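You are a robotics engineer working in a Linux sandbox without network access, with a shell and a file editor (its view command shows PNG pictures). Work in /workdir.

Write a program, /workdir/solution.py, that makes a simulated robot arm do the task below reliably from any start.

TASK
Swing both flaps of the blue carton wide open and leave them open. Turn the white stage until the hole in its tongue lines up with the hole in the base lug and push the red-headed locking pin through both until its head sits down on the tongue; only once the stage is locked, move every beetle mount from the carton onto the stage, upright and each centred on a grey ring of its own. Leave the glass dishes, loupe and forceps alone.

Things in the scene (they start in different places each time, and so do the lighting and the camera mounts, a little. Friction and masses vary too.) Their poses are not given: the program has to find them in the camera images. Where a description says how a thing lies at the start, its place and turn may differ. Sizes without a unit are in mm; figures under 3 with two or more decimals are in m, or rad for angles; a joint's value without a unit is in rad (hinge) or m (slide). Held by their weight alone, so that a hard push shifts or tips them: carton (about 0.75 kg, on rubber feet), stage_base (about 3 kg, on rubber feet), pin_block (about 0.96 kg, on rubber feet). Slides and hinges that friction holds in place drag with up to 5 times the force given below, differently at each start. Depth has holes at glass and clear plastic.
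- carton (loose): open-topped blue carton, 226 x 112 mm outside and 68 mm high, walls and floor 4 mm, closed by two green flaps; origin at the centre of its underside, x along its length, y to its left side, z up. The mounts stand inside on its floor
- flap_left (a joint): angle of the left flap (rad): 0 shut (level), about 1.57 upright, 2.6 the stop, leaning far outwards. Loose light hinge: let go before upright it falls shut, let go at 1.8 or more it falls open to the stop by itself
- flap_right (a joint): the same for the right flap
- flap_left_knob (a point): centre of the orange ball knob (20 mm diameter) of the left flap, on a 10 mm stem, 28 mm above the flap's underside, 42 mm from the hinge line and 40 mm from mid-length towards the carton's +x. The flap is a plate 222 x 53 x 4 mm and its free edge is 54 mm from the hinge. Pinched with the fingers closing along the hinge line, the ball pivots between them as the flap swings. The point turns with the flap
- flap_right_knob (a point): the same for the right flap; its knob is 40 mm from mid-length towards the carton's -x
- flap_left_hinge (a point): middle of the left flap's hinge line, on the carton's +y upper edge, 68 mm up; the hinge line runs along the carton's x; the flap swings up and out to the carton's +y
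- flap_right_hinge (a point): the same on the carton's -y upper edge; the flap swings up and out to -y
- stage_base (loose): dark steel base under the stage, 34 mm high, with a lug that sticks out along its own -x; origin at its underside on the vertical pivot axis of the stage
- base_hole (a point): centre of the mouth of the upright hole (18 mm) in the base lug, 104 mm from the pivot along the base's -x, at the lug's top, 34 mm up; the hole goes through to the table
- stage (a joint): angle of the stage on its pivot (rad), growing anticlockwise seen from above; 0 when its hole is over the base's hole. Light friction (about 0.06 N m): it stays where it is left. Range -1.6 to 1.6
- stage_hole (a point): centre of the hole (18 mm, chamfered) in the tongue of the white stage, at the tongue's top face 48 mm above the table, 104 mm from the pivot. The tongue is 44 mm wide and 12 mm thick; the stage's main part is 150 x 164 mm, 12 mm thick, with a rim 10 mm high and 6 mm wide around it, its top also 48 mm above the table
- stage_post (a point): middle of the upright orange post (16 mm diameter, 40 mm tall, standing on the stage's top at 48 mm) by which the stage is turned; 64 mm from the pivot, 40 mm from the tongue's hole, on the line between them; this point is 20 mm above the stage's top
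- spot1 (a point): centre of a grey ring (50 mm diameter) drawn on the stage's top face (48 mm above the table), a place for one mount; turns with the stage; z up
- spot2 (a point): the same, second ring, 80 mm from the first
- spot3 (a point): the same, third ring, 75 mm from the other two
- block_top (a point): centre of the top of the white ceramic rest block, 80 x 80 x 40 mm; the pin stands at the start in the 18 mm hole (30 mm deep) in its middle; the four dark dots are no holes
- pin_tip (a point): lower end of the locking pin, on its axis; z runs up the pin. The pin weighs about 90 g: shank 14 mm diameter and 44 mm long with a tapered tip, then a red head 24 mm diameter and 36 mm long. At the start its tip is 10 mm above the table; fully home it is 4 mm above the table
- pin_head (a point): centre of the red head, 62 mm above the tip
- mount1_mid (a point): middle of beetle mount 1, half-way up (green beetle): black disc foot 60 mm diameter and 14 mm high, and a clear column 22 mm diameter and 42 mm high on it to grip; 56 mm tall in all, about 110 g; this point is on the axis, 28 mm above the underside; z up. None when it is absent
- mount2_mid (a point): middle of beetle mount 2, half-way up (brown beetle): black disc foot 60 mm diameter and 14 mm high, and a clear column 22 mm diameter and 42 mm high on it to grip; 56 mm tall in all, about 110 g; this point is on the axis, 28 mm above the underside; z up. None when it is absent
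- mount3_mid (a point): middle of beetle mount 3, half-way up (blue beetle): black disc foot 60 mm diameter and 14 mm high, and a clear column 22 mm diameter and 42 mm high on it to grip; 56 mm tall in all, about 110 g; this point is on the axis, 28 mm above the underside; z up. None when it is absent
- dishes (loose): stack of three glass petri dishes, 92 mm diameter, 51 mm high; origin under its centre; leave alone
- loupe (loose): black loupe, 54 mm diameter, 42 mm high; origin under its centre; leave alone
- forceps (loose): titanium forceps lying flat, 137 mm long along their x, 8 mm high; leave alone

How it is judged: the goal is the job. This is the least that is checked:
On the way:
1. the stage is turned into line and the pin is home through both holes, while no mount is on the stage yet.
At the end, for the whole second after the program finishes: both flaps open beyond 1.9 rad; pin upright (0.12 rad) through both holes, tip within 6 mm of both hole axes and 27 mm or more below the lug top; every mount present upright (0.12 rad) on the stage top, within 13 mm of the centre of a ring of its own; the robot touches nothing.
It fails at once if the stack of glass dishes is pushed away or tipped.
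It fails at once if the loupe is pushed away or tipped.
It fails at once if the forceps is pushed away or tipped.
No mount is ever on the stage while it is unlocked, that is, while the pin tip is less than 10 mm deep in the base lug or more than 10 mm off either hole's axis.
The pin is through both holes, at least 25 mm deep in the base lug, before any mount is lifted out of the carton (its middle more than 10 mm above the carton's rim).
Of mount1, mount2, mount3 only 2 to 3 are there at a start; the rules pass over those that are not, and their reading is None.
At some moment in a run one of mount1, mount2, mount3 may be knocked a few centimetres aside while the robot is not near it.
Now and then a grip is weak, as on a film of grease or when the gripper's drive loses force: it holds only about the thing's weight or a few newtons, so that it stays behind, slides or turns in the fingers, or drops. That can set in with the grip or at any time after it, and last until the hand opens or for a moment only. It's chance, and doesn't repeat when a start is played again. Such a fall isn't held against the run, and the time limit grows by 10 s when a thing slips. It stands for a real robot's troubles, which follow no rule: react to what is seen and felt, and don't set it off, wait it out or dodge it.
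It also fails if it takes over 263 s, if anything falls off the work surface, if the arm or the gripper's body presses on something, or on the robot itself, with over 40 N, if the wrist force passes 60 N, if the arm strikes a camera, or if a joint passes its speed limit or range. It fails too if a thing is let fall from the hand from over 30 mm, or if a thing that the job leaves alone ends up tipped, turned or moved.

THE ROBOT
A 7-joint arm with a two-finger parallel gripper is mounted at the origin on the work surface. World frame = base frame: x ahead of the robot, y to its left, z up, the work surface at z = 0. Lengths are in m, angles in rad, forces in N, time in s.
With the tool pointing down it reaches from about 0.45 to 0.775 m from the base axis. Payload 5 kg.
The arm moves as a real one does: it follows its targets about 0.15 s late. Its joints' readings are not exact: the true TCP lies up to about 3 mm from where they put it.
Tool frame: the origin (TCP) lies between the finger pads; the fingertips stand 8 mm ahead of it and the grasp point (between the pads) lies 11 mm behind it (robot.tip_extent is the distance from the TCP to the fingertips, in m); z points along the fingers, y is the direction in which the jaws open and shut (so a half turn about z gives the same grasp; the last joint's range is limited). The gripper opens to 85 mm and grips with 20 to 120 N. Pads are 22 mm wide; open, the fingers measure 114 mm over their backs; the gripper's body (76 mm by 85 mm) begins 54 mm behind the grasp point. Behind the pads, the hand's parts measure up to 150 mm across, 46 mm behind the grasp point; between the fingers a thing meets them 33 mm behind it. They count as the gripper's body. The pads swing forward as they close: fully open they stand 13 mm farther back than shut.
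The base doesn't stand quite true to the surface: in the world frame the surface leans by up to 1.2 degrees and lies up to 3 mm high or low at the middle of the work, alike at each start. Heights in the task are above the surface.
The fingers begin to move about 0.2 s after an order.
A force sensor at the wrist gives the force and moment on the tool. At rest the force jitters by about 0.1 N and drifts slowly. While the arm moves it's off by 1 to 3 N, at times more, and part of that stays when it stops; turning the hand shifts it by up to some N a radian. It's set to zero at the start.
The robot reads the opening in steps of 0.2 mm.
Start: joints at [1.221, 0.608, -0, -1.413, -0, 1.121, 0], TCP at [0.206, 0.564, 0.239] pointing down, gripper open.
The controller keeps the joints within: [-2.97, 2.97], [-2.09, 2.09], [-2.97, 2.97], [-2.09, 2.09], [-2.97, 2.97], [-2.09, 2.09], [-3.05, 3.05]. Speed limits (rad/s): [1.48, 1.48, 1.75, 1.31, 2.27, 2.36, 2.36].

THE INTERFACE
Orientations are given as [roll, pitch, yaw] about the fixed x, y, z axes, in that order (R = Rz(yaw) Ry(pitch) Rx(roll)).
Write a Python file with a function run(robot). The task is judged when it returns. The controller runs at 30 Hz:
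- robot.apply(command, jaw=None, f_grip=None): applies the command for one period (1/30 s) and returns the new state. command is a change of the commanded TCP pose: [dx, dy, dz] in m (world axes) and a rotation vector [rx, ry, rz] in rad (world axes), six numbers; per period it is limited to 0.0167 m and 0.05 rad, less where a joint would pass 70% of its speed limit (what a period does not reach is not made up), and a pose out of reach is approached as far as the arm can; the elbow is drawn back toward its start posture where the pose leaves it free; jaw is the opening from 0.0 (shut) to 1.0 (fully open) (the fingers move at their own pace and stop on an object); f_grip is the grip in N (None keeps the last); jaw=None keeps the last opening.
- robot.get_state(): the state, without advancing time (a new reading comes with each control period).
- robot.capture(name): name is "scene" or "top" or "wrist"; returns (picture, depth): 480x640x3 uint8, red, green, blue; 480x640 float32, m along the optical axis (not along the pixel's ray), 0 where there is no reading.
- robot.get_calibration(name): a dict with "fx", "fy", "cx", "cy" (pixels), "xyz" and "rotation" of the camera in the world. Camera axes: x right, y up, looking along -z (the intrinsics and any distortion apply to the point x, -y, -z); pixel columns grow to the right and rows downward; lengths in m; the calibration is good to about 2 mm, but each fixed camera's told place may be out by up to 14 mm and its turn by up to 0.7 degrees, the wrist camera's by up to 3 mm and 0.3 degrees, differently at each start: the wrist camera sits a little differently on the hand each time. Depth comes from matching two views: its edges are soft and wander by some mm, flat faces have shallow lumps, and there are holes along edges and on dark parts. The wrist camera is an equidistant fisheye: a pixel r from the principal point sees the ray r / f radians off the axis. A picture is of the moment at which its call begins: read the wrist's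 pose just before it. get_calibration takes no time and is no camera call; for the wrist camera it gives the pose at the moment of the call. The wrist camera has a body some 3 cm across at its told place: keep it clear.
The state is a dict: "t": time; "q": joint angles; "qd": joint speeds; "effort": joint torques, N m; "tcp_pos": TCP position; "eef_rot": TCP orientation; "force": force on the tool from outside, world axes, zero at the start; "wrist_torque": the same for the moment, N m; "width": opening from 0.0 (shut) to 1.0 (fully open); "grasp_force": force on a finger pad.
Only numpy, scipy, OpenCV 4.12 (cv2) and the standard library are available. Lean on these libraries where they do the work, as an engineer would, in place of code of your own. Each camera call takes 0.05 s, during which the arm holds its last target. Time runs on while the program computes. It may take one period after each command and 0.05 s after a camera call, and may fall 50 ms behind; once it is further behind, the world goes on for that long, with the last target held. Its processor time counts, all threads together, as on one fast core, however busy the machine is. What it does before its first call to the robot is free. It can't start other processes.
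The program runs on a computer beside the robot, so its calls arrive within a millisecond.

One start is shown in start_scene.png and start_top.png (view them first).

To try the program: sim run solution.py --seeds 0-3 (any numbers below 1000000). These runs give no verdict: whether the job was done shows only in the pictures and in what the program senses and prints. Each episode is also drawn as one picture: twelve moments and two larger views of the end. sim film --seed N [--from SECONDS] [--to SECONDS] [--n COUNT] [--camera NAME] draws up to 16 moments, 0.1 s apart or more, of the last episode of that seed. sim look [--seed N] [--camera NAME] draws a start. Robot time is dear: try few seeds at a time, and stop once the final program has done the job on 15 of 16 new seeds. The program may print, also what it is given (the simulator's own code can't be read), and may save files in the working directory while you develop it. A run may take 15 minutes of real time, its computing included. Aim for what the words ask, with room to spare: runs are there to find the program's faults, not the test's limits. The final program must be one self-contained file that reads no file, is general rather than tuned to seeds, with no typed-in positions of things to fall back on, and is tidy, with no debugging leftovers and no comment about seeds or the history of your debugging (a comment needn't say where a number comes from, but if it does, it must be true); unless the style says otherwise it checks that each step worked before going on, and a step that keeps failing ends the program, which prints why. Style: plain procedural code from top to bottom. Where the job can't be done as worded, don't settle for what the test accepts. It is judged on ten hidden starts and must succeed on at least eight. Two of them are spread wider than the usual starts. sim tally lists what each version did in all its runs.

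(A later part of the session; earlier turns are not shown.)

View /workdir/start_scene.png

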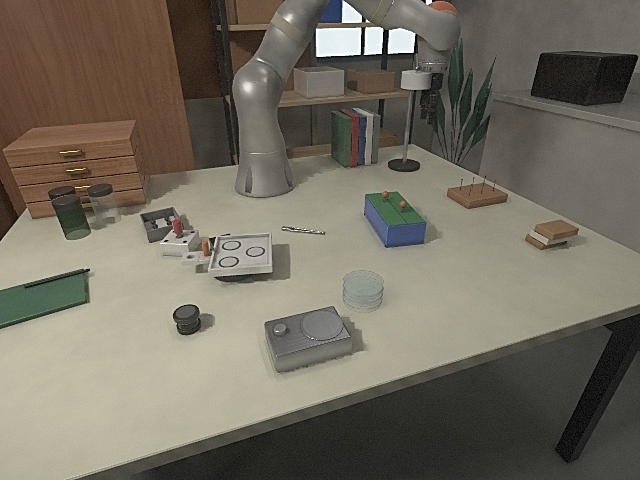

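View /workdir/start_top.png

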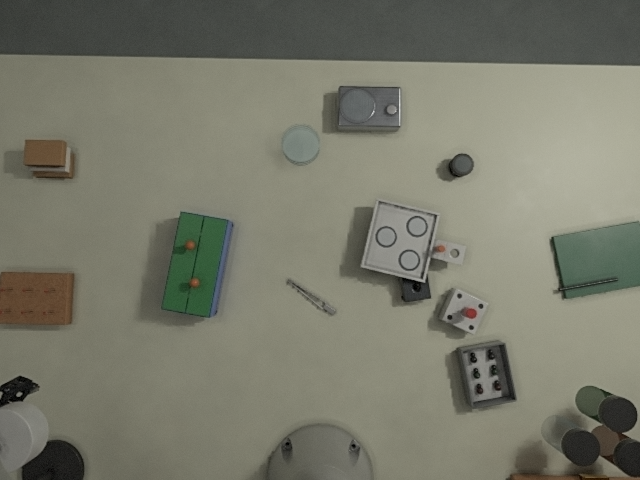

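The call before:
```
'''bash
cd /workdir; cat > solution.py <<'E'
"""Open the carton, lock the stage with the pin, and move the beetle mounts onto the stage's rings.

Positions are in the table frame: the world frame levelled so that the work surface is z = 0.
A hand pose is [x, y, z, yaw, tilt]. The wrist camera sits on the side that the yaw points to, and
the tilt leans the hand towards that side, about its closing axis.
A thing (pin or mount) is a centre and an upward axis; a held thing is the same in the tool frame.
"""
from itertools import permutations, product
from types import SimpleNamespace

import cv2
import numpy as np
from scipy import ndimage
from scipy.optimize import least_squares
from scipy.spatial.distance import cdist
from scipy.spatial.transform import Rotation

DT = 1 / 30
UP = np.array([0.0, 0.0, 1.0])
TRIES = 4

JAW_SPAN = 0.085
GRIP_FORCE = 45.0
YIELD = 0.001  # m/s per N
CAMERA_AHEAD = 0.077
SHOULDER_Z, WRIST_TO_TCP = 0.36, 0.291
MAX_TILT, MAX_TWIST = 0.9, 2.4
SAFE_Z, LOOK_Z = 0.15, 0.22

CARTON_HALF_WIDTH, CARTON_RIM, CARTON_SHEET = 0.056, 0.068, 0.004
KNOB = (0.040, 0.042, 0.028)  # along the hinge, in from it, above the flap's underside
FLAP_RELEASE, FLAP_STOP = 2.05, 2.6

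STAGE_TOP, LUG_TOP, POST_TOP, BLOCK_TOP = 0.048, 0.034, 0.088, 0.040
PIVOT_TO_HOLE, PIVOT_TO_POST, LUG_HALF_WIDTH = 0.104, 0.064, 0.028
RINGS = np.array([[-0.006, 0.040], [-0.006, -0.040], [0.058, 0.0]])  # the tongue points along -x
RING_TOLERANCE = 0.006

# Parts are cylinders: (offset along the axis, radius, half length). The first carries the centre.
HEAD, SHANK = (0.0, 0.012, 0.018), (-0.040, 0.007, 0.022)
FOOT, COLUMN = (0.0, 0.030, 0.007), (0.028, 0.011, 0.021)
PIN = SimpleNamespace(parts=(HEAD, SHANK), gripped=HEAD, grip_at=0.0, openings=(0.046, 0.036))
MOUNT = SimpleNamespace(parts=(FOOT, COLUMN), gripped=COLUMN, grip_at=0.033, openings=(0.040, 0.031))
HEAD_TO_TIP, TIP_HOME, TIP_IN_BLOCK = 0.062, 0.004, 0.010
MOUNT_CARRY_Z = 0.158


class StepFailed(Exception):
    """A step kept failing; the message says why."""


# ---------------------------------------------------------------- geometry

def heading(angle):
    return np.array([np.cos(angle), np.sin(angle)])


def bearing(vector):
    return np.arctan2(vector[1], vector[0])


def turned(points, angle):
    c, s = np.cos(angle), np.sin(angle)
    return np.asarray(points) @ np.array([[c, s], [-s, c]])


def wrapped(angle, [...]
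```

```text
4039
[ 0.4453 -0.2534  0.0874]
[namespace(centre=array([0.596, 0.208, 0.011]), axis=array([0., 0., 1.])), namespace(centre=array([0.529, 0.221, 0.011]), axis=array([0., 0., 1.]))]
[namespace(centre=array([0.599, 0.206, 0.011]), axis=array([0., 0., 1.])), namespace(centre=array([0.5297, 0.2204, 0.0116]), axis=array([-0.0034,  0.0157,  0.9999]), support=np.float64(0.7059125196402815))]
[namespace(centre=array([0.583, 0.229, 0.011]), axis=array([0., 0., 1.])), namespace(centre=array([0.5219, 0.2233, 0.0117]), axis=array([0.0016, 0.0096, 1.    ]), support=np.float64(0.6891255144723561))]
namespace(centre=array([ 0.4651, -0.2487,  0.0721]), axis=array([ 0.0033, -0.0569,  0.9984]))
namespace(centre=array([ 0.4684, -0.2494,  0.0723]), axis=array([-0.0123, -0.0085, -0.9999]))
namespace(centre=array([ 0.4663, -0.2509,  0.0722]), axis=array([ 0.0135, -0.0108, -0.9999]))
namespace(centre=array([ 0.4936, -0.0393,  0.0662]), axis=array([ 0.0257, -0.0305, -0.9992]))
seed 1: ran (183.97 s, 1.68 s of it while the program computed)
  peaks (forces smoothed over 0.04 s; joint_speed as a share of its limit): {'wrist_N': 13.67, 'joint_speed': 0.7}
  printed:
    key 650d
    [27.2 v5] Both flaps are open; the carton holds 2 mounts.
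    [30.0 v7] refine_lug -0.077->-0.091 stage 0.765 [ 0.5969 -0.0477]
    [37.2 v8] refine_lug -0.091->-0.091 stage -0.094 [ 0.5972 -0.0477]
    [38.8 v9] locate_pin [ 468.9 -248.    72.1][-0.03 -0.02 -1.  ]
    [38.8 v9] best_pose [ 0.4689 -0.248   0.0721  0.6101 -0.9   ] open 0.046 room 0.0173
    [44.8 v11] see_held [0.2 0.8 0.2][-0.79 -0.02  0.61] F=46
    [45.5 v12] see_held [0.3 0.7 0.4][-0.78 -0.01  0.62] F=46
    [45.5 v12] best_pose [ 0.4337 -0.3833  0.018   0.8479 -0.9005] open 0.046 room 0.0050
    [51.3 v12] creep [-0.4 -0.1  5. ] short 49.2
    [55.8 v13] locate_pin [ 433.6 -379.1   61.9][ 0.01 -0.01 -1.  ]
    [55.8 v13] best_pose [ 0.4336 -0.3791  0.0619 -1.0122  0.75  ] open 0.046 room 0.0287
    [61.7 v15] see_held [ 0.9 -0.1  1.3][0.67 0.01 0.74] F=46
    [62.4 v16] see_held [ 1.1 -0.1  1.5][ 0.69 -0.    0.73] F=46
    [62.5 v16] best_pose [ 0.3941 -0.4845  0.0199 -1.9348  0.7504] open 0.046 room 0.0242
    [68.1 v16] creep [-0.3 -0.2  9.4] short 47.4
    [73.3 v17] locate_pin [ 391.8 -481.6   61.9][-0.01 -0.01 -1.  ]
    [73.3 v17] best_pose [ 0.3918 -0.4816  0.0619  0.9087 -0.9   ] open 0.046 room 0.0272
    [79.5 v19] see_held [-0.3  0.2 -0.1][-0.79 -0.02  0.61] F=46
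    [80.3 v20] see_held [-2.   0.6  1.2][-0.79 -0.02  0.62] F=48
    [80.3 v20] best_pose [ 0.4544 -0.403   0.0203 -1.7729 -0.9006] open 0.046 room 0.0132
    [89.9 v20] creep [-0.2  0.9  8.7] short 47.5
    [96.1 v21] locate_pin [ 452.8 -399.9   61.8][ 0.01 -0.01 -1.  ]
    [96.1 v21] best_pose [ 0.4528 -0.3999  0.0618 -0.4315  0.55  ] open 0.046 room 0.0280
    [101.6 v23] see_held [-0.1  0.   0.1][ 0.52 -0.01  0.85] F=46
    [102.3 v24] see_held [-0.  -0.1  0.1][ 0.52 -0.01  0.85] F=45
    [102.4 v24] best_pose [ 0.3892 -0.4887  0.0181 -2.469   0.5504] open 0.046 room 0.0440
    [109.1 v24] creep [-0.9  0.6 10.6] short 49.4
    [116.0 v24] move FAILED [ 0.3275 -0.483   0.2    -0.0936  0.    ] at [ 0.3332 -0.4349  0.2006 -0.1445  0.    ]
    [116.1 v25] locate_pin [ 391.2 -490.1   61.8][-0.03  0.01 -1.  ]
    [116.1 v25] best_pose [ 0.3912 -0.4901  0.0618 -0.2639 -0.9   ] open 0.046 room 0.0274
    [119.1 v25] move FAILED [ 0.361  -0.4819  0.15   -0.2639 -0.9   ] at [ 0.3615 -0.4811  0.1498 -0.2673 -0.9001]
    [122.4 v25] move FAILED [ 0.3295 -0.4843  0.2    -0.0936  0.    ] at [ 0.335  -0.4356  0.2005 -0.1454 -0.0001]
    [122.5 v26] locate_pin [ 386.2 -489.6   61.8][-0.    0.01 -1.  ]
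    [122.5 v26] best_pose [ 0.3862 -0.4896  0.0618 -1.2522 -0.75  ] open 0.046 room 0.0218
    [128.9 v28] see_held [0.8 0.6 0.5][-0.69 -0.03  0.72] F=46
    [129.6 v29] see_held [0.8 0.6 0.7][-0.68 -0.01  0.73] F=46
    [129.7 v29] best_pose [ 0.4175 -0.3964  0.018  -2.332  -0.7497] open 0.046 room 0.0147
    [136.1 v29] creep [-0.5  0.8 10.7] short 48.3
    [141.8 v30] locate_pin [ 417.4 -394.2   61.8][ 0.02 -0.02 -1.  ]
    [141.8 v30] best_pose [ 0.4174 -0.3942  0.0618 -0.7503  0.55  ] open 0.046 room 0.0259
    [147.2 v32] see_held [-0.  -0.1  0.1][ 0.52 -0.01  0.85] F=46
    [147.9 v33] see_held [-0.   0.1  0.2][0.53 0.01 0.85] F=45
    [147.9 v33] best_pose [ 0.3739 -0.4994  0.0182 -2.4987  0.5503] open 0.046 room 0.0137
    [154.4 v33] creep [-1.1  0.4  7.6] short 49.3
    [161.2 v33] move FAILED [ 0.3123 -0.4938  0.2    -0.0936  0.    ] at [ 0.3205 -0.4372  0.201  -0.1534  0.0007]
    [161.3 v34] locate_pin [ 376.3 -500.4   61.8][-0.    0.02 -1.  ]
    [161.3 v34] best_pose [ 0.3763 -0.5004  0.0618 -1.4244 -0.9   ] open 0.046 room 0.0215
    [168.4 v36] see_held [0.2 0.4 0.4][-0.78  0.    0.62] F=46
    [169.2 v37] see_held [-0.   0.5  0.3][-0.78 -0.01  0.62] F=24
    [169.2 v37] best_pose [ 0.4304 -0.4219  0.0182 -2.3464 -0.8997] open 0.046 room 0.0178
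    [176.0 v37] creep [ 0.2  0.7 10.3] short 43.5
    [182.7 v38] locate_pin [ 428.3 -420.3   61.7][ 0.04 -0.01 -1.  ]
    [182.7 v38] Stopped: the pin does not go home.
seed 2: ran (173.89 s, 1.59 s of it while the program computed)
  peaks (forces smoothed over 0.04 s; joint_speed as a share of its limit): {'wrist_N': 14.46, 'joint_speed': 0.7}
  printed:
    key 2fe9
    [26.3 v5] Both flaps are open; the carton holds 3 mounts.
    [30.1 v7] refine_lug -0.331->-0.343 stage 0.298 [ 0.6423 -0.0677]
    [36.6 v8] refine_lug -0.343->-0.343 stage -0.344 [ 0.6425 -0.0676]
    [38.0 v9] locate_pin [ 486.9 -227.1   72.4][ 0.01 -0.02 -1.  ]
    [38.0 v9] best_pose [ 0.4869 -0.2271  0.0724 -1.2461  0.9   ] open 0.046 room 0.0184
    [44.1 v11] see_held [1.2 0.3 1.4][ 0.78 -0.01  0.62] F=46
    [44.9 v12] see_held [1.4 0.2 1.4][0.78 0.   0.62] F=46
    [44.9 v12] best_pose [ 0.488  -0.3732  0.02   -2.2233  0.9004] open 0.046 room 0.0465
    [50.5 v12] creep [-0.3  0.   5.2] short 47.5
    [55.9 v13] locate_pin [ 486.1 -371.4   61.9][ 0.   -0.03 -1.  ]
    [56.0 v13] best_pose [ 0.4861 -0.3714  0.0619 -1.3831  0.75  ] open 0.046 room 0.0319
    [62.1 v15] see_held [0.7 0.1 0.9][ 0.68 -0.    0.73] F=46
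    [62.8 v16] see_held [0.8 0.3 1.1][ 0.68 -0.01  0.73] F=46
    [62.8 v16] best_pose [ 0.4282 -0.4663  0.0194 -2.3985  0.7504] open 0.046 room 0.0287
    [68.5 v16] creep [-1.   0.1  9.7] short 47.8
    [74.0 v17] locate_pin [ 427.  -463.8   61.9][ 0.   -0.01 -1.  ]
    [74.0 v17] best_pose [ 0.427  -0.4638  0.0619 -1.235   0.55  ] open 0.046 room 0.0266
    [79.6 v19] see_held [-0.   0.   0.1][ 0.52 -0.    0.85] F=46
    [80.3 v20] see_held [-0.2  0.2  0.1][ 0.52 -0.03  0.85] F=46
    [80.3 v20] best_pose [ 0.5061 -0.4026  0.018   0.8985  0.5505] open 0.046 room 0.0418
    [87.3 v20] creep [-0.5  0.7 10.4] short 48.2
    [91.4 v21] locate_pin [ 505.  -400.5   61.9][ 0.03 -0.02 -1.  ]
    [91.4 v21] best_pose [ 0.505  -0.4005  0.0619 -0.6429  0.3   ] open 0.046 room 0.0311
    [96.4 v23] see_held [-0.1 -0.1  0.1][ 0.3  -0.    0.95] F=45
    [97.2 v24] see_held [-0.1 -0.2  0.1][ 0.29 -0.    0.96] F=45
    [97.2 v24] best_pose [ 0.5811 -0.3332  0.018  -2.0912  0.3003] open 0.046 room 0.0245
    [103.4 v24] creep [-1.   0.3  9.9] short 48.8
    [107.7 v25] locate_pin [ 579.7 -331.5   61.8][ 0.01 -0.05 -1.  ]
    [107.7 v25] best_pose [ 0.5797 -0.3315  0.0618 -1.4138  0.55  ] open 0.046 room 0.0274
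    [113.5 v27] see_held [0.  0.2 0.2][ 0.53 -0.    0.85] F=46
    [114.2 v28] see_held [0.  0.1 0.3][0.52 0.   0.86] F=46
    [114.2 v28] best_pose [ 0.5332 -0.4323  0.0183 -2.2519  0.5504] open 0.046 room 0.0476
    [119.7 v28] creep [-0.3 -0.   6.1] short 48.8
    [124.7 v29] locate_pin [ 532.5 -430.2   61.9][ 0.01 -0.02 -1.  ]
    [124.7 v29] best_pose [ 0.5325 -0.4302  0.0619 -1.2393  0.3   ] open 0.046 room 0.0267
    [129.8 v31] see_held [-0.  -0.1  0.1][ 0.29 -0.02  0.96] F=45
    [130.6 v32] see_held [ 0.1 -0.4  0.1][ 0.29 -0.01  0.96] F=45
    [130.6 v32] best_pose [ 0.5927 -0.3507  0.0182 -2.1052  0.3003] open 0.046 room 0.0232
    [136.2 v32] creep [-1.2  0.2  8.8] short 48.6
    [140.6 v33] locate_pin [ 590.6 -351.    61.9][ 0.04 -0.02 -1.  ]
    [140.6 v33] best_pose [ 0.5906 -0.351   0.0619 -0.44    0.3   ] open 0.046 room 0.0269
    [146.1 v35] see_held [-0.1 -0.1  0.1][ 0.29 -0.02  0.96] F=45
    [146.9 v36] see_held [-0.1 -0.2  0.1][ 0.29 -0.01  0.96] F=45
    [146.9 v36] best_pose [ 0.5268 -0.4404  0.0181  0.8743  0.3003] open 0.046 room 0.0205
    [152.9 v36] creep [-1.2  0.7 11.6] short 48.8
    [156.7 v37] locate_pin [ 526.6 -438.5   61.9][ 0.02 -0.04 -1.  ]
    [156.7 v37] best_pose [ 0.5266 -0.4385  0.0619 -1.1514  0.3   ] open 0.046 room 0.0253
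    [161.7 v39] see_held [-0.1  0.  -0. ][ 0.29 -0.02  0.96] F=45
    [162.4 v40] see_held [-0.1 -0.1  0. ][ 0.29 -0.01  0.96] F=45
    [162.4 v40] best_pose [ 0.5871 -0.3592  0.018  -2.1197  0.3002] open 0.046 room 0.0240
    [168.2 v40] creep [-0.7  0.2  4.8] short 48.8
    [172.5 v41] locate_pin [ 584.5 -358.9   61.9][ 0.01 -0.03 -1.  ]
    [172.5 v41] Stopped: the pin does not go home.
seed 1 drawn, picture: /workdir/pics/film_12_1.png
seed 2 drawn, picture: /workdir/pics/film_12_2.png
2 run
```

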